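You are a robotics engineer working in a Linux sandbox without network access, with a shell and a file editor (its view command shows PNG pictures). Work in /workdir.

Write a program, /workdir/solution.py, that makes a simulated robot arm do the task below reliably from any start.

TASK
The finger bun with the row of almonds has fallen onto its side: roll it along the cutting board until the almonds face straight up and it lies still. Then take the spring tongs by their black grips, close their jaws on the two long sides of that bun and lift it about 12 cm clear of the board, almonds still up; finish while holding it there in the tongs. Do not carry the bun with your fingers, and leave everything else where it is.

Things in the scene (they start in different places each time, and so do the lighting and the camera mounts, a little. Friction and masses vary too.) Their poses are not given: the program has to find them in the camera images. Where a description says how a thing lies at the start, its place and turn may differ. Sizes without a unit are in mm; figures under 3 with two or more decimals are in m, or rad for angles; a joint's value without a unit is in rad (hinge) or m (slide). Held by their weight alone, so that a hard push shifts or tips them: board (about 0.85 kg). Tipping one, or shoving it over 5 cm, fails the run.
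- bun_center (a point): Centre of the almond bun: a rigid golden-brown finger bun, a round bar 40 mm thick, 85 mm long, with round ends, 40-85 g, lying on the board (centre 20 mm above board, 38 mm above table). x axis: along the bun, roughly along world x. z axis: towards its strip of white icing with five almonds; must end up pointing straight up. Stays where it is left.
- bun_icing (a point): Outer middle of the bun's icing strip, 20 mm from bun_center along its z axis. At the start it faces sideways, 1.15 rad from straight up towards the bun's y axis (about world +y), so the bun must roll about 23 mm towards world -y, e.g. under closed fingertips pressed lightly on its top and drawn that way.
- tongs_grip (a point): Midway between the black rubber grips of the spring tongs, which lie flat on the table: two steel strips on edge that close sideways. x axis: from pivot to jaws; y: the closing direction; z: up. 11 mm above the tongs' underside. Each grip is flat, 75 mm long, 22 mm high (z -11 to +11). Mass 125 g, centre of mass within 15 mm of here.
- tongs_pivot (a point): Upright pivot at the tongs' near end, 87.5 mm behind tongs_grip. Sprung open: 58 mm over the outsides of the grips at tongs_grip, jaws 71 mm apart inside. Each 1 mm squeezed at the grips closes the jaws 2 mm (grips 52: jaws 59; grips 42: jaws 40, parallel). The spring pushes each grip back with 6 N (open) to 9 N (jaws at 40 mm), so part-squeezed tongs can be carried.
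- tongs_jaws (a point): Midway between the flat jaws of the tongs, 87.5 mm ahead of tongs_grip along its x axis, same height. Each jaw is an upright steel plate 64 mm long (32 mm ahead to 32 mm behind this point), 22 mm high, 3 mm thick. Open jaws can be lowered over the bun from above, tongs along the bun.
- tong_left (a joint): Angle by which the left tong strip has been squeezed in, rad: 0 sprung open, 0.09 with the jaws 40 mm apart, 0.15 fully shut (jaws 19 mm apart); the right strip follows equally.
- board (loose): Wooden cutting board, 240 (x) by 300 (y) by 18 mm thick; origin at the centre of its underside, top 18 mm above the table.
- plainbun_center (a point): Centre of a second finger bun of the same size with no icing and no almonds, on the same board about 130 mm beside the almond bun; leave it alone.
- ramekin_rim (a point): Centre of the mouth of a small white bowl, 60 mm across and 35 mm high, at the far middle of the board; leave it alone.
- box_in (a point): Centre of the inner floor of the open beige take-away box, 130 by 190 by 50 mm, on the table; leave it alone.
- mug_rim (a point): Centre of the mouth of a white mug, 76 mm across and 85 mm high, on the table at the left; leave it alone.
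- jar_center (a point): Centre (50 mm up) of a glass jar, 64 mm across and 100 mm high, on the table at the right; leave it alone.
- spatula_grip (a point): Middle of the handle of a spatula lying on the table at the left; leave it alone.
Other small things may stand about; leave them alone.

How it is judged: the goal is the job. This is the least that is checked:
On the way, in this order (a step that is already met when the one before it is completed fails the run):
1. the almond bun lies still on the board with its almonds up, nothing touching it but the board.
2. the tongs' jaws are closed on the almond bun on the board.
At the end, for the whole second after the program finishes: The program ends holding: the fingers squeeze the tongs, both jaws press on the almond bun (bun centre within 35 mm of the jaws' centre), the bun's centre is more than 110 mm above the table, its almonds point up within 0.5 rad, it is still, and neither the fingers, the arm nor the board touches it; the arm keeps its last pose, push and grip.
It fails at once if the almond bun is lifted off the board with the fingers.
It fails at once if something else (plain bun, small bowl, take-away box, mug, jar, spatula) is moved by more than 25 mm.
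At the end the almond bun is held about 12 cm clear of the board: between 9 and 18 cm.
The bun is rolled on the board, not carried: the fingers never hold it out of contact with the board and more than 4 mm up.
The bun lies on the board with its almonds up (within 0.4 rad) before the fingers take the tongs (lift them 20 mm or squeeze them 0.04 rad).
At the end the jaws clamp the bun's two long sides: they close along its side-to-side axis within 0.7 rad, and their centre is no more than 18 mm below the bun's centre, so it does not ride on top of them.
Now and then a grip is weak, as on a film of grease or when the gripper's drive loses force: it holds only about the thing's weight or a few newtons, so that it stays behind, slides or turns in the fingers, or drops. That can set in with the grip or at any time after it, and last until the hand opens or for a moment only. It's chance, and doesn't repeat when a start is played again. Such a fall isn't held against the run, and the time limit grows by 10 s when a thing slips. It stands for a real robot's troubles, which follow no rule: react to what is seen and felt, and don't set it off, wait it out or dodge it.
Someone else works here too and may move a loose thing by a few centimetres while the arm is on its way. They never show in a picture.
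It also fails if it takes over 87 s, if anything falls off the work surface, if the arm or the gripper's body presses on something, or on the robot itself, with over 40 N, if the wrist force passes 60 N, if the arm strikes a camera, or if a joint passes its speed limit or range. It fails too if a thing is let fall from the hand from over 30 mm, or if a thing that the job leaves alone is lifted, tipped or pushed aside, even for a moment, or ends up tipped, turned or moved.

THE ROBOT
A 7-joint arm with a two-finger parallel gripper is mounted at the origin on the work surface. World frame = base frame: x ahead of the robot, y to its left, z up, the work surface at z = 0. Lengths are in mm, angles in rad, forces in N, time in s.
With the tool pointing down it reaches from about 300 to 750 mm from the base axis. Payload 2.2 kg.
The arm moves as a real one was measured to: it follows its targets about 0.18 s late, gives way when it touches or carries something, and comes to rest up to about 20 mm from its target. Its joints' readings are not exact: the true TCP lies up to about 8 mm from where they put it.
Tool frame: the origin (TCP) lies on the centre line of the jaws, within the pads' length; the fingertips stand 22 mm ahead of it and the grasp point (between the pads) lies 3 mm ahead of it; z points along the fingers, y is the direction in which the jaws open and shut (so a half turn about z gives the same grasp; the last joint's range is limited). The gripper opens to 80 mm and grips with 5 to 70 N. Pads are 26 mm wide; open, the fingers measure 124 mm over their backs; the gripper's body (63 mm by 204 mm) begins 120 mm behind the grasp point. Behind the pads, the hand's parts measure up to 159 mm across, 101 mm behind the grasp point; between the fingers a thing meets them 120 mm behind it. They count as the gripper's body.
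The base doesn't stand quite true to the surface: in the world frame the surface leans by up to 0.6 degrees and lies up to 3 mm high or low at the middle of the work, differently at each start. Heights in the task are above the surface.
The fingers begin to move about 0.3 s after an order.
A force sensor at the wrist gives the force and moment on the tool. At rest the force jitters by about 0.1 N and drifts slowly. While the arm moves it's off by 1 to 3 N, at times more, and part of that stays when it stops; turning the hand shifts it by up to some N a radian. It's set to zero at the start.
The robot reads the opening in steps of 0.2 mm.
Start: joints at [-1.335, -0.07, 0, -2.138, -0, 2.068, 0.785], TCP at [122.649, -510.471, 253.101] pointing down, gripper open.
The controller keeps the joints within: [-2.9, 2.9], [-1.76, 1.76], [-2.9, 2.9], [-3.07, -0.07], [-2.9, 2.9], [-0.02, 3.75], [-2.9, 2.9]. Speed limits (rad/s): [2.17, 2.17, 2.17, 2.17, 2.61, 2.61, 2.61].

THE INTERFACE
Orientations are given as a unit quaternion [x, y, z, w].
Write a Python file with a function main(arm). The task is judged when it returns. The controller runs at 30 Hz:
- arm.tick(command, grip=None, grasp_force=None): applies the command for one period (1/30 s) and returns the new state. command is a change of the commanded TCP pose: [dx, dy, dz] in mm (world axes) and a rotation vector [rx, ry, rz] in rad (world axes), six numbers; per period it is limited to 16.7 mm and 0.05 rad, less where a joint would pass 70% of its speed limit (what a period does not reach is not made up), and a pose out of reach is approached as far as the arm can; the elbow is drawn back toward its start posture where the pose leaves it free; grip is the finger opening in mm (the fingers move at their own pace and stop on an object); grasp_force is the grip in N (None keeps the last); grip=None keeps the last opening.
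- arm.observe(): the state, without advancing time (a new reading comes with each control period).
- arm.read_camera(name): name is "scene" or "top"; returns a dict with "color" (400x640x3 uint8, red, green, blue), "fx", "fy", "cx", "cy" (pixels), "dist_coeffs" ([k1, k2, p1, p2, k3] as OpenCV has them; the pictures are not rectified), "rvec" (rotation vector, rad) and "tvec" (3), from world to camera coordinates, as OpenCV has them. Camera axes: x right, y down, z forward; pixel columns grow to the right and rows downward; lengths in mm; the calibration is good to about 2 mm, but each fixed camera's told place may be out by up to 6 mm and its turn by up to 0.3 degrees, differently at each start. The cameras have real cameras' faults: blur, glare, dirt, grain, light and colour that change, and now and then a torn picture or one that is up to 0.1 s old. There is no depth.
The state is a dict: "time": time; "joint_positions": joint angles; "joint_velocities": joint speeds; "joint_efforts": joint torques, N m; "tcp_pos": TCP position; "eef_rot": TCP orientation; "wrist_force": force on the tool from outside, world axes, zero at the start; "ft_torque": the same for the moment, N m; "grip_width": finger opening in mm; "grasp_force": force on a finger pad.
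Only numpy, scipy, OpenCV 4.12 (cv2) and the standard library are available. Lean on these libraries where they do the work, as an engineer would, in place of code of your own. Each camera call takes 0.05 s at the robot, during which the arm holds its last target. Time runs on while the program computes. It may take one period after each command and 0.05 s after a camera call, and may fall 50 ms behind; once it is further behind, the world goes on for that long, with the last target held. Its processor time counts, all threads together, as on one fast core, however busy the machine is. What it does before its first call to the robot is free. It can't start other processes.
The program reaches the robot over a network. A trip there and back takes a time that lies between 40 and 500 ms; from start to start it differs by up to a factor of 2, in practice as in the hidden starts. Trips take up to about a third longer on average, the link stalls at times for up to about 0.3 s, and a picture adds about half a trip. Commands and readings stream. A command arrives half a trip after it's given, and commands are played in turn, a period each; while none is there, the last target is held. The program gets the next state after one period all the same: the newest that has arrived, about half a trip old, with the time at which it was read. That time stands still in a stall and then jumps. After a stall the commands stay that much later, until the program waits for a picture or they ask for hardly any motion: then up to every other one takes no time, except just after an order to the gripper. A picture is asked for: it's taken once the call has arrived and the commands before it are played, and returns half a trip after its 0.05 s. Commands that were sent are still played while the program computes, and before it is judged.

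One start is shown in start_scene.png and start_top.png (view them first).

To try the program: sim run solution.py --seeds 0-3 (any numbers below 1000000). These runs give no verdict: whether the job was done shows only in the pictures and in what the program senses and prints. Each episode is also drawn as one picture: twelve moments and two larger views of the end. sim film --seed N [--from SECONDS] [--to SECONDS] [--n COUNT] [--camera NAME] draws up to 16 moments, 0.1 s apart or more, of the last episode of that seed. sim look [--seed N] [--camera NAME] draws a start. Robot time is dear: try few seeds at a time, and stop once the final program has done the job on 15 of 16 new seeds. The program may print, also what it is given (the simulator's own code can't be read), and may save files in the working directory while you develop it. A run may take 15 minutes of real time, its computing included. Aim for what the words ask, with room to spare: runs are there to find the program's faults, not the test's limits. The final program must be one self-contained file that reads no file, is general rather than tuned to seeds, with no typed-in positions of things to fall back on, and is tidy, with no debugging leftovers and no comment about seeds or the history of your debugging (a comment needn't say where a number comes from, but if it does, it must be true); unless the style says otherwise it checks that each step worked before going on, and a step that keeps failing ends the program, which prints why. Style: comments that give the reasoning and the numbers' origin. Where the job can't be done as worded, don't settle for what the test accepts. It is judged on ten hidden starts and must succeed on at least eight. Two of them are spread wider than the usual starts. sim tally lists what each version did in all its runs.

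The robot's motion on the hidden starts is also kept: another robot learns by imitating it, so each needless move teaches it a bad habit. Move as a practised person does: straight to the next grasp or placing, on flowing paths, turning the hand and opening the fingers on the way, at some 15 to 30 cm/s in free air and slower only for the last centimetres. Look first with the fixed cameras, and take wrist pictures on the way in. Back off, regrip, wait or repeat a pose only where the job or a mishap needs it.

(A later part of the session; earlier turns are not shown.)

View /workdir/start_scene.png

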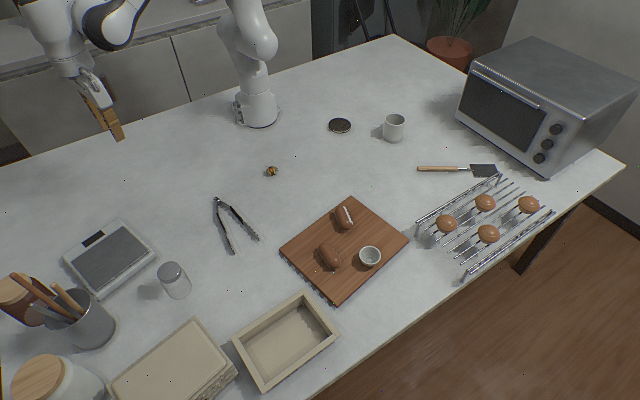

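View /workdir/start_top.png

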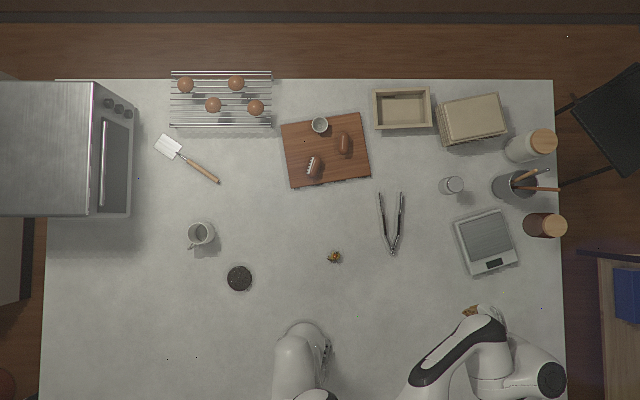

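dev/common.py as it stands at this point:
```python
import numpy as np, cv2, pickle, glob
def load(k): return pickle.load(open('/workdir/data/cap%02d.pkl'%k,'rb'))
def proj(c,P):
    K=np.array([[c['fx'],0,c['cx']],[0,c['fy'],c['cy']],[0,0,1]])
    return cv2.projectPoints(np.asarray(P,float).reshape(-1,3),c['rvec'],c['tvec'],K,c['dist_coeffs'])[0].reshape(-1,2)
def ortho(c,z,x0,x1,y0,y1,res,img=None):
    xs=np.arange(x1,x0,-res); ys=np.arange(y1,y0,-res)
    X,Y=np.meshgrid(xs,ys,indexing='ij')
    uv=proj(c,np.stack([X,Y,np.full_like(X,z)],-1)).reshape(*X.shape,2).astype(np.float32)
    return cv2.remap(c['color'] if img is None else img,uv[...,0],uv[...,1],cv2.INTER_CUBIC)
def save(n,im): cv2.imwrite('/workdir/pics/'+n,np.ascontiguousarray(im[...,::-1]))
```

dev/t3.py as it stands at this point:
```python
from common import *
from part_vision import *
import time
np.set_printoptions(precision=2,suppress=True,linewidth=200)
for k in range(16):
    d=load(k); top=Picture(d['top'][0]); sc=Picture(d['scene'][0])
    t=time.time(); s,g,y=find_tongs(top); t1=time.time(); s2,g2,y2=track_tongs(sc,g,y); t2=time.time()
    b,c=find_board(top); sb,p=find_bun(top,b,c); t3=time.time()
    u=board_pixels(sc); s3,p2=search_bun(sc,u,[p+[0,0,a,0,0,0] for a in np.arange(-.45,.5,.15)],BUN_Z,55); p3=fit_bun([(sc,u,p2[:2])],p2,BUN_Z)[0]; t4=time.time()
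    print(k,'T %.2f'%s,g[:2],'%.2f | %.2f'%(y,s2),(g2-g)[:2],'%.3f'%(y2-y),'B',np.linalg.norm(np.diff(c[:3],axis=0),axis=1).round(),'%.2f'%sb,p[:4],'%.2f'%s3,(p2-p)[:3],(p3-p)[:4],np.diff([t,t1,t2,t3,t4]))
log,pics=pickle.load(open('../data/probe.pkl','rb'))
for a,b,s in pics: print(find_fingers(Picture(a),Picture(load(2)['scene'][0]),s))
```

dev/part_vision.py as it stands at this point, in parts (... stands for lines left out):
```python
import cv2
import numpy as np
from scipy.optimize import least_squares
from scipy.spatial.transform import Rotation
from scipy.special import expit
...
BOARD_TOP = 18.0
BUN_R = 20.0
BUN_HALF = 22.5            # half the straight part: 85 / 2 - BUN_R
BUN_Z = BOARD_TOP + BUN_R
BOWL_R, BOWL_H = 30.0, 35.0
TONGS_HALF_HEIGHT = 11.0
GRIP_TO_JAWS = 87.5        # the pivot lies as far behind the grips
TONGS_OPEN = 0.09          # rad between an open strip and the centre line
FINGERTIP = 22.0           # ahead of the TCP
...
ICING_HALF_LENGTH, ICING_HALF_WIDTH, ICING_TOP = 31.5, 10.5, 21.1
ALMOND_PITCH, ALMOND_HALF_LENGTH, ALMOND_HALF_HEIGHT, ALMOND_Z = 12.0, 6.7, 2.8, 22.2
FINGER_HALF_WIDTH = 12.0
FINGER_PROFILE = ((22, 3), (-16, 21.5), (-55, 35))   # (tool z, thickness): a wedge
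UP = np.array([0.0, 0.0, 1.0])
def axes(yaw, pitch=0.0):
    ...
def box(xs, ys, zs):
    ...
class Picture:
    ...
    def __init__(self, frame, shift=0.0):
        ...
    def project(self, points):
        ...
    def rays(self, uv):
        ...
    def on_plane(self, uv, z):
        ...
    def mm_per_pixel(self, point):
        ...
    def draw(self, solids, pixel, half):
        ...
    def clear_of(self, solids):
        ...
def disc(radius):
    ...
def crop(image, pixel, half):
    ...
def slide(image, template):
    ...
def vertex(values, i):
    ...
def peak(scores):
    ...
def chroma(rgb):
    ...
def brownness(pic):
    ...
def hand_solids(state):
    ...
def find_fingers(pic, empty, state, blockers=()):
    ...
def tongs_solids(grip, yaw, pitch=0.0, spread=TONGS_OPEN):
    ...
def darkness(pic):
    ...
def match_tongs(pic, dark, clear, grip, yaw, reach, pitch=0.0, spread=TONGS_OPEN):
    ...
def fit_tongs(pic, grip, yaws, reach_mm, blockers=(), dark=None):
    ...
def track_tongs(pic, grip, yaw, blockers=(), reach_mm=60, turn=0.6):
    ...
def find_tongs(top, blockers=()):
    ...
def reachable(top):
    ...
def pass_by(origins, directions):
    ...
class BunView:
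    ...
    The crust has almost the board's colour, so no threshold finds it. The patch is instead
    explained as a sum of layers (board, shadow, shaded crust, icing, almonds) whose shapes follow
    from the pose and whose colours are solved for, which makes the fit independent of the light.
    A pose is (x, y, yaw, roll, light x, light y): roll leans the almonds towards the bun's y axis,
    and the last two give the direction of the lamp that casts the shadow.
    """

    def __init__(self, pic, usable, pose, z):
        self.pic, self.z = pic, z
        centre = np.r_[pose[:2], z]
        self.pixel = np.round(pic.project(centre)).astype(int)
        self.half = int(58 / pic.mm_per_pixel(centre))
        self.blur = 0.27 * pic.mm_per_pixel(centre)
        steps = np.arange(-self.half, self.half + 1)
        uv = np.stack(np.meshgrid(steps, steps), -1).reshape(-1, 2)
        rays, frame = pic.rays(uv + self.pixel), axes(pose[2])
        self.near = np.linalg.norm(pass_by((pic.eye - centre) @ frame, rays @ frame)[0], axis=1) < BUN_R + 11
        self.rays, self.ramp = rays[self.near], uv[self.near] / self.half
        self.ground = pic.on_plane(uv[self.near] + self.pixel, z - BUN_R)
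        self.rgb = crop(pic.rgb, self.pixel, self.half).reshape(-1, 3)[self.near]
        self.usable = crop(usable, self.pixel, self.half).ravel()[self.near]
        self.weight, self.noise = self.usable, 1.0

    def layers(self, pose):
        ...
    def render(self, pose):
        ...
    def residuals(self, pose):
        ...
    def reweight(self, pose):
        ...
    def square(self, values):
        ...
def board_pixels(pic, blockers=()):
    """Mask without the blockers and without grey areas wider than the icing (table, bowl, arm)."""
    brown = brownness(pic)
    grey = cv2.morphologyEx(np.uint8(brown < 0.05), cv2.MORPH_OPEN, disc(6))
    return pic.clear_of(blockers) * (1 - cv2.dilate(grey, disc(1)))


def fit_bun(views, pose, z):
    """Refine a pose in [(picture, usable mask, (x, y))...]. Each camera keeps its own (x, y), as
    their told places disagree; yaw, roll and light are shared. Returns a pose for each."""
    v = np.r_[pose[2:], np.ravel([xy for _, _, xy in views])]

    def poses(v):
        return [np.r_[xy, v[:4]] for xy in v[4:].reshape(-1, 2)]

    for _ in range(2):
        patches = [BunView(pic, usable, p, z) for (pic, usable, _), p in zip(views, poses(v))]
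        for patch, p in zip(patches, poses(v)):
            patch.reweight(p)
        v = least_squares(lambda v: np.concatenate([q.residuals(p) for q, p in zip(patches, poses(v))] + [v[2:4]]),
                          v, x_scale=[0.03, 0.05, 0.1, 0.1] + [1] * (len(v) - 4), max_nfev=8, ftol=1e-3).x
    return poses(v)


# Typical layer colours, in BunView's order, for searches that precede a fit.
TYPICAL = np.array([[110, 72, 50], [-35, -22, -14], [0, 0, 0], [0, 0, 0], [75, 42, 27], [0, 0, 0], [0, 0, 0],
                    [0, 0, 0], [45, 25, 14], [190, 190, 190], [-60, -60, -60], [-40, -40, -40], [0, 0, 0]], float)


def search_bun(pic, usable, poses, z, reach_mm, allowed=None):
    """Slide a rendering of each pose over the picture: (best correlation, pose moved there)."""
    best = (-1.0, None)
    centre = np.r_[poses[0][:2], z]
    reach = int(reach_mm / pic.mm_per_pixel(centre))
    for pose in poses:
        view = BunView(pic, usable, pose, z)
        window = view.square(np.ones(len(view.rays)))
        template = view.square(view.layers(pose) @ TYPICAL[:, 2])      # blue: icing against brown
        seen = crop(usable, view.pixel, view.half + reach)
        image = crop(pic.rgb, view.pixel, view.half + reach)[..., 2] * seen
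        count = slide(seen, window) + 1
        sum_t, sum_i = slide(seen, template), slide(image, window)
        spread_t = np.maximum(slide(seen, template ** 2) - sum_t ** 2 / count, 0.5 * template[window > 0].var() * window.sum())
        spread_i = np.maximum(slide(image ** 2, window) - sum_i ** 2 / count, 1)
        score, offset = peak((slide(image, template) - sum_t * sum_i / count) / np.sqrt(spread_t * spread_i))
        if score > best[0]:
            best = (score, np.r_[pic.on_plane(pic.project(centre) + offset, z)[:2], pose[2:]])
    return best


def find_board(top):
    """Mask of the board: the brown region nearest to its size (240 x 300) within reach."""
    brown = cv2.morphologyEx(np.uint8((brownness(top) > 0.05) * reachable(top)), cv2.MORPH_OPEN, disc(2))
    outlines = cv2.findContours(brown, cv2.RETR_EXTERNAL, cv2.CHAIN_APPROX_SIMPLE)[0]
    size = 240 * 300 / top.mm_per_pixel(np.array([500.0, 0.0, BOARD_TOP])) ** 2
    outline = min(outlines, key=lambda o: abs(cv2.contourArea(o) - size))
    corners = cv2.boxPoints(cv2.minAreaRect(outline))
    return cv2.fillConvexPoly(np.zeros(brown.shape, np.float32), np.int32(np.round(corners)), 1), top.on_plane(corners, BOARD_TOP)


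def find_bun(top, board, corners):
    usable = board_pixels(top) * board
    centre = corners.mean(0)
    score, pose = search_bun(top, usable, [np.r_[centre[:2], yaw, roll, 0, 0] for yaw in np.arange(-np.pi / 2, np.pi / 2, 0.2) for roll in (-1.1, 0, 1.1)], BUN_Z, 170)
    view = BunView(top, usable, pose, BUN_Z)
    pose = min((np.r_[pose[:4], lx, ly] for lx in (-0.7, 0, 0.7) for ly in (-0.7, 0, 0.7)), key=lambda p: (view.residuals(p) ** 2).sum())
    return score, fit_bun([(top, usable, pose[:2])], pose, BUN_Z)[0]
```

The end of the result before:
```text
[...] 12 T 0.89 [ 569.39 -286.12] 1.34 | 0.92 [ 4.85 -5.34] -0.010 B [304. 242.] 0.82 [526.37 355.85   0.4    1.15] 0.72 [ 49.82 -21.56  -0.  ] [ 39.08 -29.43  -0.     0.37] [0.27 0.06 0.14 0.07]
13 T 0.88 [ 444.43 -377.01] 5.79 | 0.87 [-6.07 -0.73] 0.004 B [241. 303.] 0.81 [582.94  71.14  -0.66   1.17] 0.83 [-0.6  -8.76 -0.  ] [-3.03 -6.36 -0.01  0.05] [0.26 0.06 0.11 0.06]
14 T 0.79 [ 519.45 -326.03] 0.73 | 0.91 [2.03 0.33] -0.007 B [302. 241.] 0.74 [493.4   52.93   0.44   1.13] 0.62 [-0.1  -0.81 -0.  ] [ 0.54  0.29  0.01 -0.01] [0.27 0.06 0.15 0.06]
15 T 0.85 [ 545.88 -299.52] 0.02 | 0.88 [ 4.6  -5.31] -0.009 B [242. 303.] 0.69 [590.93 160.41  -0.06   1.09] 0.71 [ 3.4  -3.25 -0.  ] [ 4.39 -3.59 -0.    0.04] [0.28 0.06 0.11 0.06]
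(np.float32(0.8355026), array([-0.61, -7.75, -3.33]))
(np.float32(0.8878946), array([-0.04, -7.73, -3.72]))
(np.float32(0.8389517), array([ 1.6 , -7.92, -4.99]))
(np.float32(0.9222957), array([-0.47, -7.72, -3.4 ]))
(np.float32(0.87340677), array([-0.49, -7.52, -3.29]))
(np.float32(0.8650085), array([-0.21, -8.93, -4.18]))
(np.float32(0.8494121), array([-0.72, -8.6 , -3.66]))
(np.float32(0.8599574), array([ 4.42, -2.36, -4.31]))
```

```bash
cd /workdir/dev; python3 - <<'E'
s=open('part_vision.py').read()
s=s[:s.index('def find_board(top):')]
s+='''def find_board(top):
    """Corners of the board's top: the brown region within reach that is nearest its size."""
    brown = np.uint8((brownness(top) > 0.05) * reachable(top))
    cv2.drawContours(brown, outlines(brown), -1, 1, cv2.FILLED)
    brown = cv2.morphologyEx(brown, cv2.MORPH_OPEN, disc(6))        # parts it from a wooden handle
    area = 240 * 300 / top.mm_per_pixel(np.array([500.0, 0.0, BOARD_TOP])) ** 2
    outline = min(outlines(brown), key=lambda o: abs(cv2.contourArea(o) - area))
    corners = top.on_plane(cv2.boxPoints(cv2.minAreaRect(outline)), BOARD_TOP)
    short, long = sorted(np.diff(corners[:3], axis=0), key=np.linalg.norm)
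    frame = axes(np.arctan2(long[1], long[0]))
    return corners.mean(0) + box((-150, 150), (-120, 120), (0,)) @ frame.T


def outlines(mask):
    return cv2.findContours(mask, cv2.RETR_EXTERNAL, cv2.CHAIN_APPROX_SIMPLE)[0]


def board_offset(pic, board, blockers=()):
    """By how much this camera sees the board away from the corners `board` (mm)."""
    centre, reach = board.mean(0), 10
    pixel, half = np.round(pic.project(centre)), int(230 / pic.mm_per_pixel(centre))
    shape = pic.draw([np.vstack([board, board - BOARD_TOP * UP])], pixel, half)
    brown = crop(brownness(pic), pixel, half + reach)
    wood = np.median(crop(brown, (half + reach,) * 2, half)[shape > 0.9])
    image = (np.clip(2 * brown / wood, 0.3, 1.7) - 1) * crop(pic.clear_of(blockers), pixel, half + reach)
    _, offset = peak(slide(np.float32(image), shape))
    return pic.on_plane(pic.project(centre) + offset, BOARD_TOP) - centre


def find_bun(top, board, blockers=()):
    """Search the whole board for the almond bun: (score, pose)."""
    usable = board_pixels(top, blockers) * cv2.erode(1 - top.clear_of([board]), disc(4))
    turns = np.arange(-np.pi / 2, np.pi / 2, 0.2)
    score, pose = search_bun(top, usable, [np.r_[board.mean(0)[:2], yaw, roll, 0, 0]
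                                           for yaw in turns for roll in (-1.1, 0, 1.1)], 170)
    return score, settle_bun(top, usable, pose)


def settle_bun(pic, usable, pose):
    """The icing alone hardly tells which side the crust is on, so fit each choice and compare."""
    def rolled(roll, light=(0, 0)):
        """The pose with another roll but the icing in the same place."""
        aside = 0.85 * BUN_R * (np.sin(pose[3]) - np.sin(roll))
        return np.r_[pose[:2] + aside * axes(pose[2])[:2, 1], pose[2], roll, light]

    def misfit(p):
        return np.linalg.norm(whole.residuals(p).reshape(-1, 3), axis=1).sum()

    whole = BunView(pic, usable, rolled(0), margin=24)
    lights = [(x, y) for x in (-0.7, 0, 0.7) for y in (-0.7, 0, 0.7)]
    starts = [min((rolled(roll, light) for light in lights), key=misfit) for roll in (-1.1, 0, 1.1)]
    return min((fit_bun([(pic, usable, p[:2])], p)[0] for p in starts), key=misfit)


def find_plain_bun(top, board, bun):
    """(x, y, yaw) of the other bun: it is lit like the almond bun, so that one is the template."""
    usable = board_pixels(top) * cv2.erode(1 - top.clear_of([board]), disc(3))
    view = BunView(top, usable, bun)
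    view.render(bun)
    centre = board.mean(0) + BUN_R * UP
    reach = int(160 / top.mm_per_pixel(centre))
    seen = usable * top.clear_of([np.r_[bun[:2], BUN_Z] + box((-45, 45), (-25, 25), (0,)) @ axes(bun[2]).T])
    wood = np.median(top.rgb[seen > 0], axis=0)
    detail = (top.rgb - wood) * seen[..., None]
    detail -= cv2.GaussianBlur(detail, (0, 0), 10) * seen[..., None]
    best = (-np.inf, None)
    for yaw in np.arange(-np.pi / 2, np.pi / 2, 0.2):
        pose = np.r_[centre[:2], yaw, np.pi, bun[4:]]              # icing turned out of sight
        trial = BunView(top, usable, pose)
        values = trial.layers(pose)[:, :9] @ view.colours[:9] - view.colours[0]
        template = trial.square(values - values.mean(0))
        score, offset = peak(slide(crop(detail, trial.pixel, trial.half + reach), template / np.linalg.norm(template)))
        if score > best[0]:
            best = (score, np.r_[top.on_plane(top.project(centre) + offset, BUN_Z)[:2], yaw])
    return best[1]


def find_bowl(top, board):
    """(x, y) of the bowl: the spot on the board that best fills with a pale disc of its size."""
    centre = board.mean(0) + BOWL_H * UP
    scale = top.mm_per_pixel(centre)
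    pale = np.float32(brownness(top) < 0.05) * (1 - top.clear_of([board])) * cv2.erode(1 - top.clear_of([board]), disc(3))
    pixel, radius = np.round(top.project(centre)), int(BOWL_R / scale)
    _, offset = peak(slide(crop(pale, pixel, int(170 / scale) + radius), np.float32(disc(radius))))
    return top.on_plane(pixel + offset, centre[2])[:2]


def follow_bun(before, pic, pose, blockers):
    """Find the bun of picture `before` again in `pic` from the same camera: (score, new pose).

    Seen from the scene camera the sideways icing is only a sliver that a glint can mimic; the
    earlier picture, glints and all, is then a safer template than the rendering.
    """
    step, half, reach = 2.0, 28, 30                      # mm per cell; cells
    k = np.arange(-half - reach, half + reach + 1) * step
    grid = np.stack([*np.meshgrid(k, k), np.zeros((len(k),) * 2)], -1)
    uv = np.float32(pic.project(grid + np.r_[pose[:2], BUN_Z + 0.4 * BUN_R]))     # the visible upper half

    def plan(image):
        return cv2.remap(image, uv, None, cv2.INTER_LINEAR)

    def detail(p):
        level = np.log(cv2.GaussianBlur(plan(p.rgb), (0, 0), 1.0) + 10)
        return level - cv2.GaussianBlur(level, (0, 0), 5)

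    inside = np.abs(grid @ axes(pose[2]))
    inside = np.hypot(np.maximum(inside[..., 0] - BUN_HALF, 0), inside[..., 1]) < BUN_R + 8
    then = np.dstack([detail(before), np.ones(inside.shape)]) * (inside * plan(board_pixels(before)))[..., None]
    seen = plan(board_pixels(pic, blockers))
    now = detail(pic) * seen[..., None]
    turns, found = np.arange(-0.5, 0.51, 0.1), []
    for turn in turns:
        turned = cv2.warpAffine(np.float32(then), cv2.getRotationMatrix2D((half + reach,) * 2, -np.degrees(turn), 1),
                                inside.shape)[reach:-reach, reach:-reach]
        template, window = np.ascontiguousarray(turned[..., :3]), np.ascontiguousarray(turned[..., 3])
        energy = slide((now ** 2).sum(-1), window) + 0.1
        found.append(peak(slide(now, template) / np.sqrt(energy * (template ** 2).sum())))
    scores = [score for score, _ in found]
    best = int(np.argmax(scores))
    turn = np.interp(vertex(scores, best), range(len(turns)), turns)
    return scores[best], pose + np.r_[found[best][1] * step, turn, 0, 0, 0]
'''
s=s.replace("def __init__(self, pic, usable, pose, z):\n        self.pic, self.z = pic, z","def __init__(self, pic, usable, pose, z=BUN_Z, margin=11):\n        self.pic, self.z = pic, z").replace("int(58 / pic","int((47 + margin) / pic").replace("BUN_R + 11\n","BUN_R + margin\n")
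s=s.replace("def fit_bun(views, pose, z):","def fit_bun(views, pose, z=BUN_Z):").replace("def search_bun(pic, usable, poses, z, reach_mm, allowed=None):","def search_bun(pic, usable, poses, reach_mm, z=BUN_Z):")
open('part_vision.py','w').write(s)
E
cat > t3.py <<'E'
from common import *
from part_vision import *
import time,sys
np.set_printoptions(precision=2,suppress=True,linewidth=200)
ims=[]
for k in range(16):
    d=load(k); top=Picture(d['top'][0]); sc=Picture(d['scene'][0])
    t=time.time(); b=find_board(top); o1=board_offset(top,b); o2=board_offset(sc,b); t1=time.time()
    sb,p=find_bun(top,b); t2=time.time()
    pl=find_plain_bun(top,b,p); bw=find_bowl(top,b); t3=time.time()
    ps=p+np.r_[(o2-o1)[:2],0,0,0,0]
    p3=fit_bun([(sc,board_pixels(sc),ps[:2])],ps)[0]
    t4=time.time();s4,p4=follow_bun(sc,Picture(d['scene'][1]),ps,[]);t5=time.time()
    print(k,o1[:2],(o2-o1)[:2],'%.2f'%sb,p,(p3-ps)[:4],'%.2f'%s4,(p4-ps)[:3],np.diff([t,t1,t2,t3,t4,t5]))
    im=ortho(d['top'][0],38,350,800,-200,400,1.4).copy()
    f=lambda q:(int((400-q[1])/1.4),int((800-q[0])/1.4))
    for q,c in((p,(0,255,0)),(pl,(0,0,255))): cv2.line(im,f(q[:2]+42*axes(q[2])[:2,0]),f(q[:2]-42*axes(q[2])[:2,0]),c,1)
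    cv2.circle(im,f(bw),21,(255,0,0))
    for q in b: cv2.circle(im,f(q),2,(255,0,0))
    ims.append(im)
save('a.png',np.vstack([np.hstack(ims[i:i+4]) for i in range(0,16,4)]))
E
OMP_NUM_THREADS=1 python3 t3.py
```

View /workdir/pics/a.png

```text
0 [-0.95  1.96] [-14.88   5.36] 0.85 [517.25 112.45   0.87   1.18  -3.06  -2.53] [ 0.42 -1.44  0.   -0.09] 0.93 [ 0.09  0.04 -0.01] [0.04 0.21 0.08 0.03 0.05]
1 [-0.38 -0.73] [  6.54 -10.6 ] 0.86 [524.82  79.27  -0.57   1.14  -0.81   0.26] [-1.65  0.92 -0.    0.06] 1.00 [ 0.13 -0.01 -0.  ] [0.03 0.19 0.08 0.03 0.05]
2 [ 0.05 -0.87] [-9.95  2.1 ] 0.81 [610.71 109.19  -0.27   1.24   0.1    0.48] [ 1.97 -1.33  0.01  0.02] 0.99 [-0.04 -0.03  0.  ] [0.02 0.17 0.08 0.03 0.04]
3 [0.08 0.11] [2.31 1.36] 0.87 [572.78  43.5    0.3    1.19   0.86   0.77] [-0.02  0.07  0.01  0.01] 1.00 [ 0.06  0.04 -0.  ] [0.02 0.17 0.08 0.03 0.04]
4 [-0.97  0.16] [-5.52  4.67] 0.66 [510.76 -47.12  -1.07   1.18  -0.53  -0.12] [-1.38 -3.53  0.01  0.1 ] 1.00 [ 0.05 -0.01  0.  ] [0.03 0.18 0.08 0.04 0.05]
5 [-0.38  0.07] [-0.43 -3.08] 0.86 [555.33  65.62   0.15   1.18  -0.14   1.09] [ 1.09  1.31 -0.03 -0.  ] 0.90 [-0.23 -0.03 -0.  ] [0.03 0.21 0.08 0.03 0.05]
6 [-0.17  0.54] [0.42 6.66] 0.83 [446.   200.22   0.62   1.13  -0.88  -0.17] [ 0.15  0.03  0.01 -0.05] 0.94 [ 0.08 -0.18 -0.  ] [0.03 0.21 0.08 0.02 0.05]
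7 [ 0.18 -0.29] [-3.91  6.88] 0.84 [539.84 -71.21   0.25   1.19   0.96   0.09] [ 0.38 -0.12 -0.    0.04] 1.00 [-0.02 -0.01  0.  ] [0.02 0.21 0.08 0.03 0.05]
8 [ 0.3 -1.5] [ 8.72 -2.39] 0.83 [547.84 187.41   0.19   1.1   -0.16  -0.73] [ 0.92 -2.34 -0.    0.05] 1.00 [0.03 0.01 0.  ] [0.03 0.2  0.08 0.03 0.05]
9 [ 0.12 -0.02] [-10.96   1.79] 0.79 [542.23 208.11   0.71   1.17  -0.43   0.96] [-1.01  2.26 -0.   -0.23] 0.99 [ 0.02 -0.11 -0.  ] [0.03 0.16 0.08 0.03 0.05]
10 [-0.51 -0.05] [2.41 5.99] 0.86 [622.21 -10.02  -0.06   1.16  -1.3    1.14] [ 0.38  0.68 -0.01 -0.05] 1.00 [ 0.02 -0.01 -0.  ] [0.03 0.19 0.08 0.04 0.04]
11 [-0.01 -0.21] [ 4.36 -5.76] 0.78 [494.63 101.17   0.04   1.15  -0.18  -0.63] [ 1.2  -0.06  0.01  0.12] 0.99 [-0.   -0.01  0.  ] [0.02 0.15 0.08 0.03 0.05]
12 [0.22 0.42] [ 6.26 -9.58] 0.70 [482.33 105.61   0.27   1.12   0.41  -1.71] [-0.17  0.49  0.01  0.12] 1.00 [ 0.24  0.03 -0.  ] [0.03 0.19 0.08 0.04 0.05]
13 [ 0.11 -0.04] [-7.   -3.63] 0.80 [582.92  71.15  -0.66   1.18  -0.04   1.1 ] [ 1.37 -0.74 -0.01  0.06] 1.00 [-0.03 -0.04 -0.  ] [0.03 0.19 0.08 0.04 0.05]
14 [-0.06 -0.72] [0.43 0.22] 0.74 [493.48  52.31   0.45   0.78   0.72  -0.5 ] [ 2.77 -2.45 -0.01  0.34] 0.89 [-0.01 -0.02  0.01] [0.03 0.23 0.08 0.03 0.05]
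15 [-0.06 -0.9 ] [ 3.45 -3.89] 0.69 [590.93 160.41  -0.06   1.09   1.19  -1.21] [ 1.13  0.26 -0.    0.04] 1.01 [-0.09 -0.14 -0.  ] [0.02 0.19 0.08 0.04 0.04]
```

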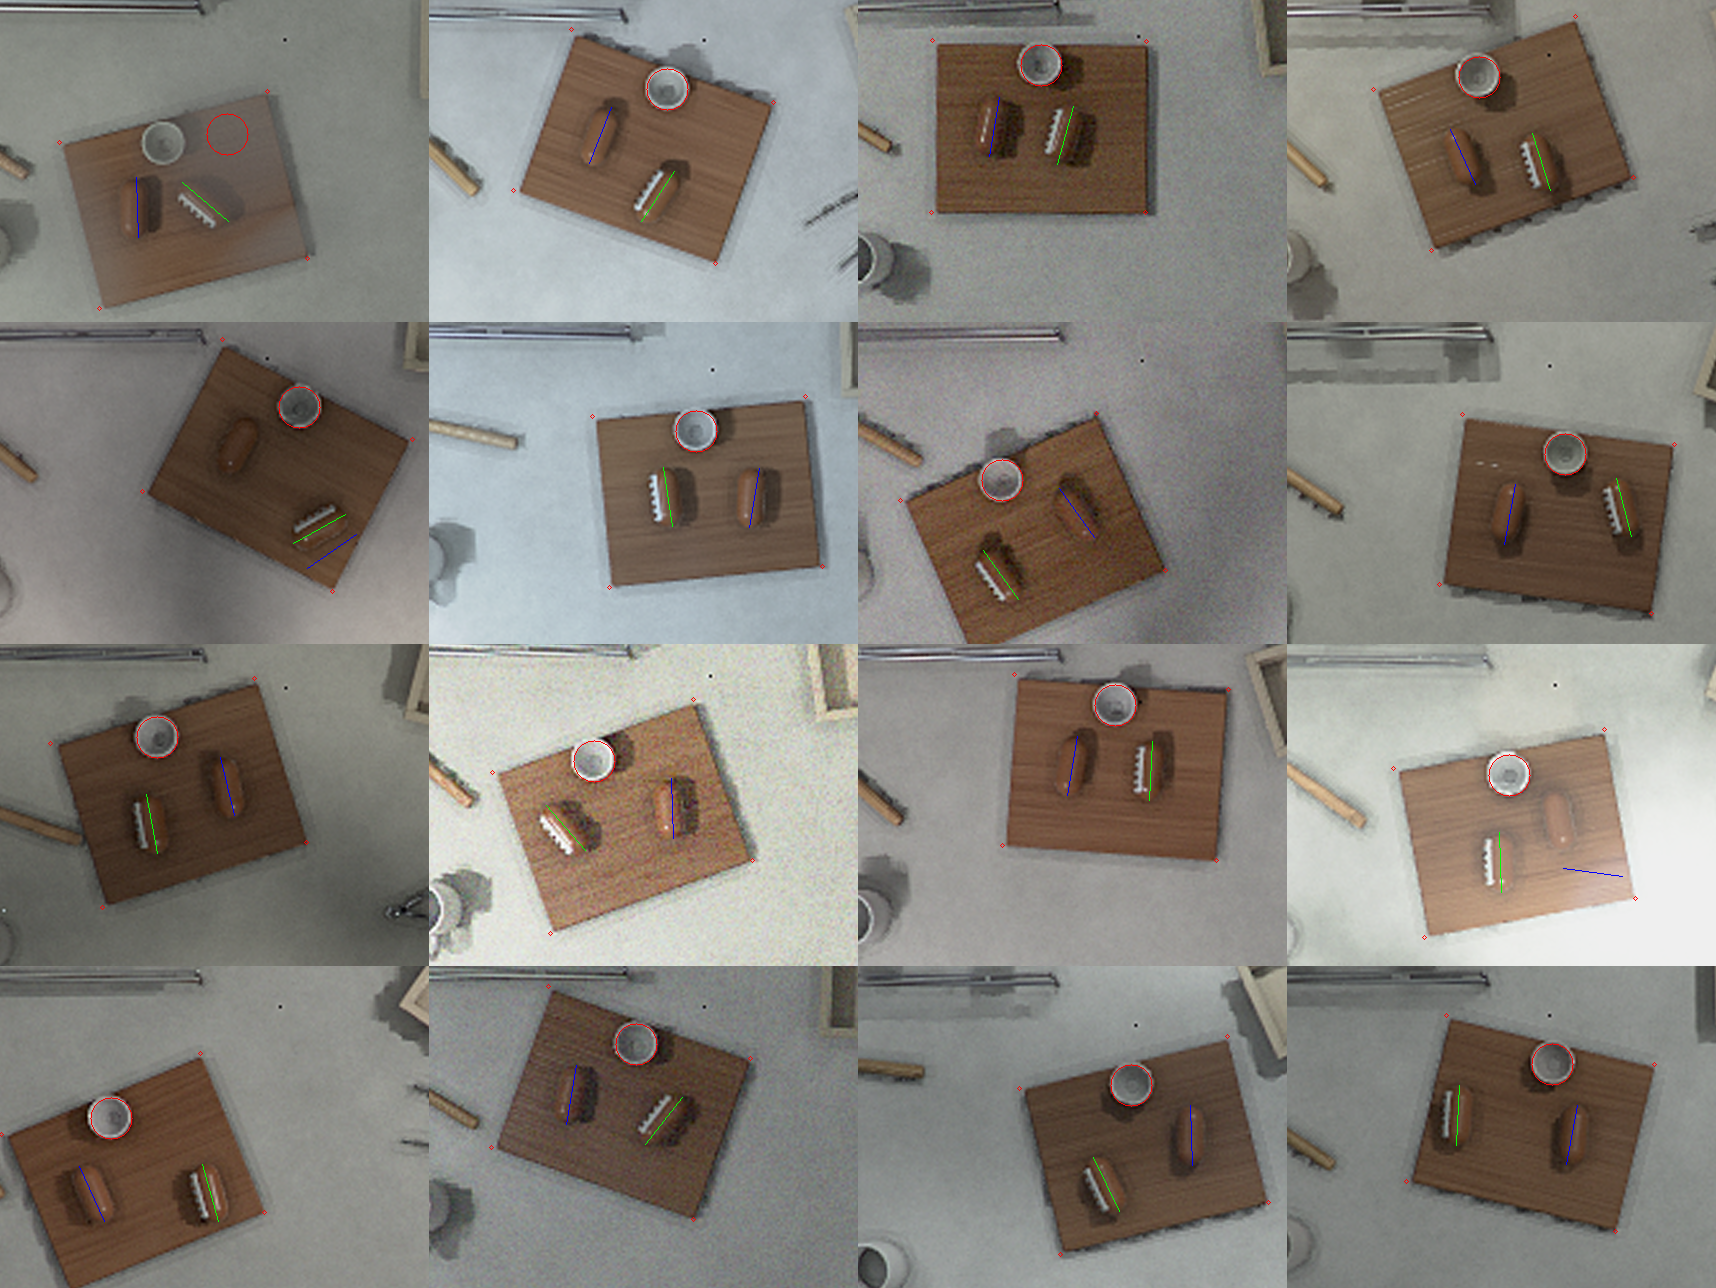

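```bash
cd /workdir/dev; cat > part_arm.py <<'E'


# =============================== Moving the arm ===============================

RATE = 30
TOOL_DOWN = np.diag([1.0, -1.0, -1.0])
# The arm's links (a, d, alpha; modified Denavit-Hartenberg). They reproduce the reported TCP.
LINKS = ((0, 333, 0), (0, 0, -np.pi / 2), (0, 316, np.pi / 2), (82.5, 0, np.pi / 2),
         (-82.5, 384, -np.pi / 2), (0, 0, np.pi / 2), (88, 0, np.pi / 2))
FLANGE, FLANGE_TO_TCP = 107.0, 183.3
# Spring model of the controller and the joints' friction (SI units), matched to a logged test move.
JOINT_SPRING = np.diag([40.0, 30, 50, 25, 35, 25, 10])
FLANGE_SPRING = np.diag([400.0, 400, 400, 15, 15, 15])
FRICTION = np.array([0.8, 1.15, 0.68, 1.05, 0.6, 0.56, 0.52])
TORQUE_BIAS = np.array([-0.4, -1.15, -0.17, 1.05, -0.2, 0.12, 0.0])


def jacobians(joints):
    """Jacobians (m, rad) at the flange and at the TCP."""
    frame, origin, pivots, spins = np.eye(3), np.zeros(3), [], []
    for (a, d, alpha), angle in zip(LINKS, joints):
        c, s = np.cos(alpha), np.sin(alpha)
        frame = frame @ [[1, 0, 0], [0, c, -s], [0, s, c]]
        origin = origin + frame @ [a, 0, d]
        frame = frame @ axes(angle)
        pivots.append(origin)
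        spins.append(frame[:, 2])
    spins = np.array(spins)
    return [np.vstack([np.cross(spins, origin + out * frame[:, 2] - pivots).T / 1000, spins.T])
            for out in (FLANGE, FLANGE + FLANGE_TO_TCP)]


def tool_turn(pose):
    return Rotation.from_matrix(axes(pose[3], pose[4]) @ TOOL_DOWN)


class Hand:
    """Moves the TCP through poses (x, y, z, yaw, pitch); yaw is the heading of the tool's x axis."""

    def __init__(self, arm):
        self.arm = arm
        self.state = arm.observe()
        self.sent = (self.state["tcp_pos"], Rotation.from_quat(self.state["eef_rot"]))
        heading = self.sent[1].apply([1, 0, 0])
        self.pose = np.r_[self.sent[0], np.arctan2(heading[1], heading[0]), 0.0]
        self.lead = np.zeros(6)
        self.trim = np.zeros(3)
        self.resting = 0
        self.opening, self.squeeze = None, None

    @property
    def position(self):
        return self.state["tcp_pos"]

    @property
    def speed(self):
        return 1000 * np.linalg.norm(jacobians(self.state["joint_positions"])[1][:3] @ self.state["joint_velocities"])

    def step(self, pose=None, pressing=False):
        """One control period towards `pose` (default: stay).

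        Friction alone would leave the TCP up to 10 mm short. So the target is led by just the
        stretch of the controller's springs that overcomes most of each joint's friction in the
        direction that joint still has to go; all of it would make the arm hunt.
        """
        if pose is not None:
            self.pose = np.array(pose, float)
        turn = tool_turn(self.pose)
        error = np.r_[(self.pose[:3] - self.position) / 1000,
                      (turn * Rotation.from_quat(self.state["eef_rot"]).inv()).as_rotvec()]
        if pressing:
            error[2] = 0            # the height difference is the pressing force, not a way to go
        at_flange, at_tcp = jacobians(self.state["joint_positions"])
        torque = TORQUE_BIAS + 0.9 * FRICTION * np.tanh(np.linalg.pinv(at_tcp) @ error / 0.003)
        stretch = at_tcp @ np.linalg.solve(JOINT_SPRING + at_flange.T @ FLANGE_SPRING @ at_flange, torque)
        self.lead += 0.3 * (stretch - self.lead)
        target = (self.pose[:3] + 1000 * self.lead[:3], Rotation.from_rotvec(self.lead[3:]) * turn)
        shift, twist = target[0] - self.sent[0], (target[1] * self.sent[1].inv()).as_rotvec()
        share = min(1, 16 / (np.linalg.norm(shift) + 1e-9), 0.049 / (np.linalg.norm(twist) + 1e-9))
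        self.sent = (self.sent[0] + share * shift, Rotation.from_rotvec(share * twist) * self.sent[1])
        self.state = self.arm.tick(share * np.r_[shift, twist], grip=self.opening, grasp_force=self.squeeze)

    def path(self, legs, blend=0.5):
        """Poses, one a period, along straight legs [(pose, mm/s)...]; averaging them over `blend`
        seconds rounds the corners and ramps the speed up and down."""
        poses, times = [self.pose], [0.0]
        for pose, speed in legs:
            change = pose - poses[-1]
            # 1.2 rad/s keeps the last joint below 70% of its limit while the base turns the other way.
            times.append(times[-1] + max(np.linalg.norm(change[:3]) / speed, np.abs(change[3:]).max() / 1.2, 0.01))
            poses.append(pose)
        window = np.hanning(int(blend * RATE) + 2)[1:-1]
        clock = np.arange(1 - len(window), np.ceil(times[-1] * RATE) + len(window)) / RATE
        return np.column_stack([np.convolve(np.interp(clock, times, column), window / window.sum(), "valid")
                                for column in np.transpose(poses)])

    def move(self, legs, stop=None, blend=0.5, pressing=False):
        """Follow the legs; returns False if `stop()` cut the move short."""
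        for pose in self.path(legs, blend):
            self.step(pose, pressing)
            if stop and stop():
                return False
        return True

    def wait(self, seconds, until=None, pressing=False):
        for _ in range(round(seconds * RATE)):
            if until and until():
                return True
            self.step(pressing=pressing)
        return False

    def settle(self):
        """Let the arm catch up. A picture may be 0.1 s old: at 15 mm/s that is 1.5 mm."""
        self.wait(0.8, lambda: self.speed < 15 and np.linalg.norm(self.pose[:3] - self.position) < 5)

    def look(self, camera):
        frame = self.arm.read_camera(camera)
        self.state = self.arm.observe()
        return frame
E
cat > part_job.py <<'E'


def wrap(angle, period=2 * np.pi):
    return (angle + period / 2) % period - period / 2


def wrist_margin(xy, yaw):
    """How far (rad) the last joint stays from its limits with the tool down at this place and yaw."""
    return 2.9 - abs(np.arctan2(xy[1], xy[0]) + np.pi / 4 - yaw)


def main(arm):
    hand = Hand(arm)
    top = Picture(hand.look("top")); empty = Picture(hand.look("scene"))
    board = find_board(top)
    gap = board_offset(empty, board) - board_offset(top, board)
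    _, bun = find_bun(top, board)
    bun[:2] += gap[:2]
    _, grip, tyaw = find_tongs(top)
    print('bun', bun, 'tongs', grip, tyaw)
    yaw = min((bun[2] + k * np.pi / 2 for k in (-1, 1) if wrist_margin(bun, bun[2] + k * np.pi / 2) > 0.15), key=lambda y: abs(y - hand.pose[3]))
    hand.opening, hand.squeeze = 0, 15
    side = axes(bun[2])[:, 1]
    hand.move([(np.r_[bun[:2] + side[:2] * 11.5, 115, yaw, 0], 270)]); hand.settle()
    pic = Picture(hand.look("scene"))
    q, shift = find_fingers(pic, empty, hand.state)
    f, b = hand_solids(hand.state)
    s, new = follow_bun(empty, pic, bun, [x - shift for x in f + [b]])
    print('fingers', q, shift, 'bun', s, new - bun, 't', hand.state['time'])
    dz = 0

    def to_robot(p):
        ray = p - empty.eye
        return p + shift + ray * (dz - shift[2]) / ray[2]
    bun = new
    side = axes(bun[2])[:, 1]
    c = to_robot(np.r_[bun[:2], BUN_Z])
    yaw += wrap(bun[2] + np.pi / 2 - yaw, np.pi)
    roll = 1.15
    start = c + side * BUN_R * roll / 2 + UP * (BUN_R + FINGERTIP)
    zero = hand.state['wrist_force'][2]
    hand.move([(np.r_[start + 12 * UP, yaw, 0], 100), (np.r_[start - 25 * UP, yaw, 0], 25)], lambda: hand.state['wrist_force'][2] - zero > 2, 0.3)
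    touch = hand.position.copy()
    dz = touch[2] - start[2]
    print('touch', touch - start, hand.state['time'])
    hand.pose[2] = touch[2] - 4
    end = np.r_[touch - side * 2 * BUN_R * roll - 4 * UP, yaw, 0]
    hand.move([(end, 40)], None, 0.4, True)
    hand.wait(0.6, lambda: (hand.position - end[:3]) @ side < 1, True)
    print('rolled', hand.position - end[:3], hand.state['time'])
    bun[:2] -= side[:2] * BUN_R * roll
    bun[3] = 0
    opts = []
    for k in range(-3, 4):
        y1 = wrap(tyaw) + k * np.pi
        for j in (-1, 0, 1):
            y2 = bun[2] + (k % 2) * np.pi + 2 * np.pi * j
            opts.append((abs(y1 - yaw) + abs(y2 - y1) + 100 * max(0, .15 - wrist_margin(grip, y1)) + 100 * max(0, .15 - wrist_margin(bun, y2)), y1, y2))
    _, y1, y2 = min(opts)
    n = [0]
    def opener():
        if hand.position[2] > 105: hand.opening = 80
    g = to_robot(grip + gap)
    hand.move([(hand.pose + [0, 0, 45, 0, 0], 120), (np.r_[g[:2], 115, y1, 0], 270)], opener); hand.settle()
    top = Picture(hand.look("top")); pic = Picture(hand.look("scene"))
    q, shift2 = find_fingers(pic, empty, hand.state)
    shift1, shift = shift, shift2
    f, b = hand_solids(hand.state)
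    s, grip2, ty2 = track_tongs(pic, grip + gap, tyaw, [x - shift for x in f + [b]])
    print('fingers', q, shift, 'tongs', s, grip2 - grip - gap, ty2 - tyaw, hand.state['time'])
    ut, us = board_pixels(top), board_pixels(pic)
    pt, ps = fit_bun([(top, ut, bun[:2] - gap[:2]), (pic, us, bun[:2])], bun)
    print('after roll', ps - bun, pt[:2] + gap[:2] - ps[:2])
    y1 += ty2 - tyaw; y2 += ps[2] - bun[2]; bun = ps
    g = to_robot(grip2)
    zero = hand.state['wrist_force'][2]
    goal = np.r_[g[:2], dz + FINGERTIP + 3.5, y1, 0]
    ok = hand.move([(goal + [0, 0, 35, 0, 0], 150), (goal, 60)], lambda: hand.state['wrist_force'][2] - zero > 4, 0.4)
    hand.settle()
    print('at tongs', ok, hand.position - goal[:3], hand.state['time'])
    hand.opening, hand.squeeze = 55, 30
    hand.wait(0.9)
    print('grip', hand.state['grip_width'], hand.state['grasp_force'])
    shift = shift1
    c = to_robot(np.r_[bun[:2], BUN_Z])
    lift = hand.position[2] - dz - 11
    over = np.r_[c - GRIP_TO_JAWS * axes(bun[2])[:, 0] + (lift + 85) * UP, y2, 0]
    hand.move([(np.r_[hand.pose[:2], over[2], y1, 0], 180), (over, 250)]); hand.settle()
    top = Picture(hand.look("top")); pic = Picture(hand.look("scene"))
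    print('fingers', find_fingers(pic, empty, hand.state), hand.state['grip_width'], hand.state['grasp_force'], hand.state['time'])
    zero = hand.state['wrist_force'][2]
    goal = over - [0, 0, 85, 0, 0]
    ok = hand.move([(goal + [0, 0, 35, 0, 0], 150), (goal, 60)], lambda: hand.state['wrist_force'][2] - zero > 4, 0.4)
    hand.settle()
    print('at bun', ok, hand.position - goal[:3], hand.state['time'])
    hand.look("scene")
    hand.opening, hand.squeeze = 30, 45
    hand.wait(0.9)
    print('grip', hand.state['grip_width'], hand.state['grasp_force'])
    hand.move([(hand.pose + [0, 0, 122, 0, 0], 150)]); hand.settle()
    hand.look("top"); hand.look("scene")
    print('grip', hand.state['grip_width'], hand.state['grasp_force'], hand.state['time'])
E
cat > rec.py <<'E'


_main = main
def main(arm):
    import pickle, glob, sys
    np.set_printoptions(precision=2, suppress=True, linewidth=200)
    log, pics = [], []
    class Rec:
        def observe(s): return arm.observe()
        def tick(s, c, grip=None, grasp_force=None):
            st = arm.tick(c, grip=grip, grasp_force=grasp_force)
            log.append((sys._getframe(1).f_locals['self'].pose.copy(), c, grip, st)); return st
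        def read_camera(s, n):
            f = arm.read_camera(n); pics.append((n, f, arm.observe())); return f
    try:
        _main(Rec())
    finally:
        k = len(glob.glob('/workdir/data/run*.pkl')); print('run', k)
        pickle.dump((log, pics), open('/workdir/data/run%03d.pkl' % k, 'wb'))
E
cat > build.sh <<'E'
cd /workdir/dev; cat part_vision.py part_arm.py part_job.py > ../solution.py; cat ../solution.py rec.py > try.py
E
python3 - <<'E'
import numpy as np, kin
exec(open('part_vision.py').read()+open('part_arm.py').read())
q=np.array([.3,.2,.1,-2,.1,2.2,.4]); J=kin.fk(q,290.3)[2]; J[:3]/=1000; print(abs(J-jacobians(q)[1]).max())
E
sh build.sh; cd ..; sim run dev/try.py --seeds 3,5
```

```text
1.1102230246251565e-16
seed 3: ran (25.04 s, 0.68 s of it while the program computed)
  peaks (forces smoothed over 0.04 s; joint_speed as a share of its limit): {'wrist_N': 5.2, 'joint_speed': 0.41}; upsets: ['tongs was moved 25 mm at 2.3 s']
  printed:
    bun [575.1   44.86   0.3    1.19   0.86   0.77] tongs [ 484.68 -295.65   11.  ] 1.960293165445328
    fingers 0.6624581 [ 5.21  1.66 -2.82] bun 0.9848164 [ 0.12  0.13 -0.01  0.    0.    0.  ] t 4.7417
    touch [-0.44 -3.22  1.41] 5.8833
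    rolled [ 0.11 -1.29  2.42] 7.5167
    fingers 0.815229 [-1.13 -4.29 -1.32] tongs 0.8906995 [-11.1   29.05  -0.  ] -0.010570715814829157 10.6167
    after roll [ 1.63  0.41  0.01 -0.01  0.06  0.16] [-1.76  0.28]
    at tongs True [-1.48 -1.05 -0.51] 12.3833
    grip 55.107 5.927000534238687
    fingers (np.float32(0.7259485), array([ 2.04,  0.63, -1.11])) 55.107 5.788053888336435 19.1833
    at bun True [-2.32 -0.75 -2.69] 20.725
    grip 39.407 44.952412247657776
    grip 39.407 44.954779744148254 23.7
    run 1
seed 5: ran (24.25 s, 0.65 s of it while the program computed)
  peaks (forces smoothed over 0.04 s; joint_speed as a share of its limit): {'wrist_N': 5.0, 'joint_speed': 0.59}
  printed:
    bun [554.9   62.54   0.15   1.18  -0.14   1.09] tongs [ 490.86 -360.26   11.  ] 1.292887784540653
    fingers 0.6356215 [ 4.71  3.85 -1.32] bun 0.8343447 [ 0.33  0.02 -0.    0.    0.    0.  ] t 5.0833
    touch [-1.34 -2.28  3.02] 6.175
    rolled [-0.24 -1.14  3.3 ] 7.8
    fingers 0.74196625 [ 0.83 -1.2  -1.22] tongs 0.9016617 [ 5.25 -0.78  0.  ] 0.0036796433106061066 11.8583
    after roll [ 1.44  4.02 -0.02 -0.19 -0.15 -0.39] [-1.92  0.12]
    at tongs True [-1.2   1.07 -1.1 ] 13.6167
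    grip 55.107 5.834182696326025
    fingers (np.float32(0.7410074), array([ 6.21,  0.92, -3.93])) 55.107 5.701041940783398 18.125
    at bun True [-0.88 -0.31 -1.61] 19.7083
    grip 39.407 44.98528987169266
    grip 39.407 44.98344540596008 22.8917
    run 0
seed 3 drawn, picture: /workdir/pics/film_31_3.png
seed 5 drawn, picture: /workdir/pics/film_31_5.png
2 run
```

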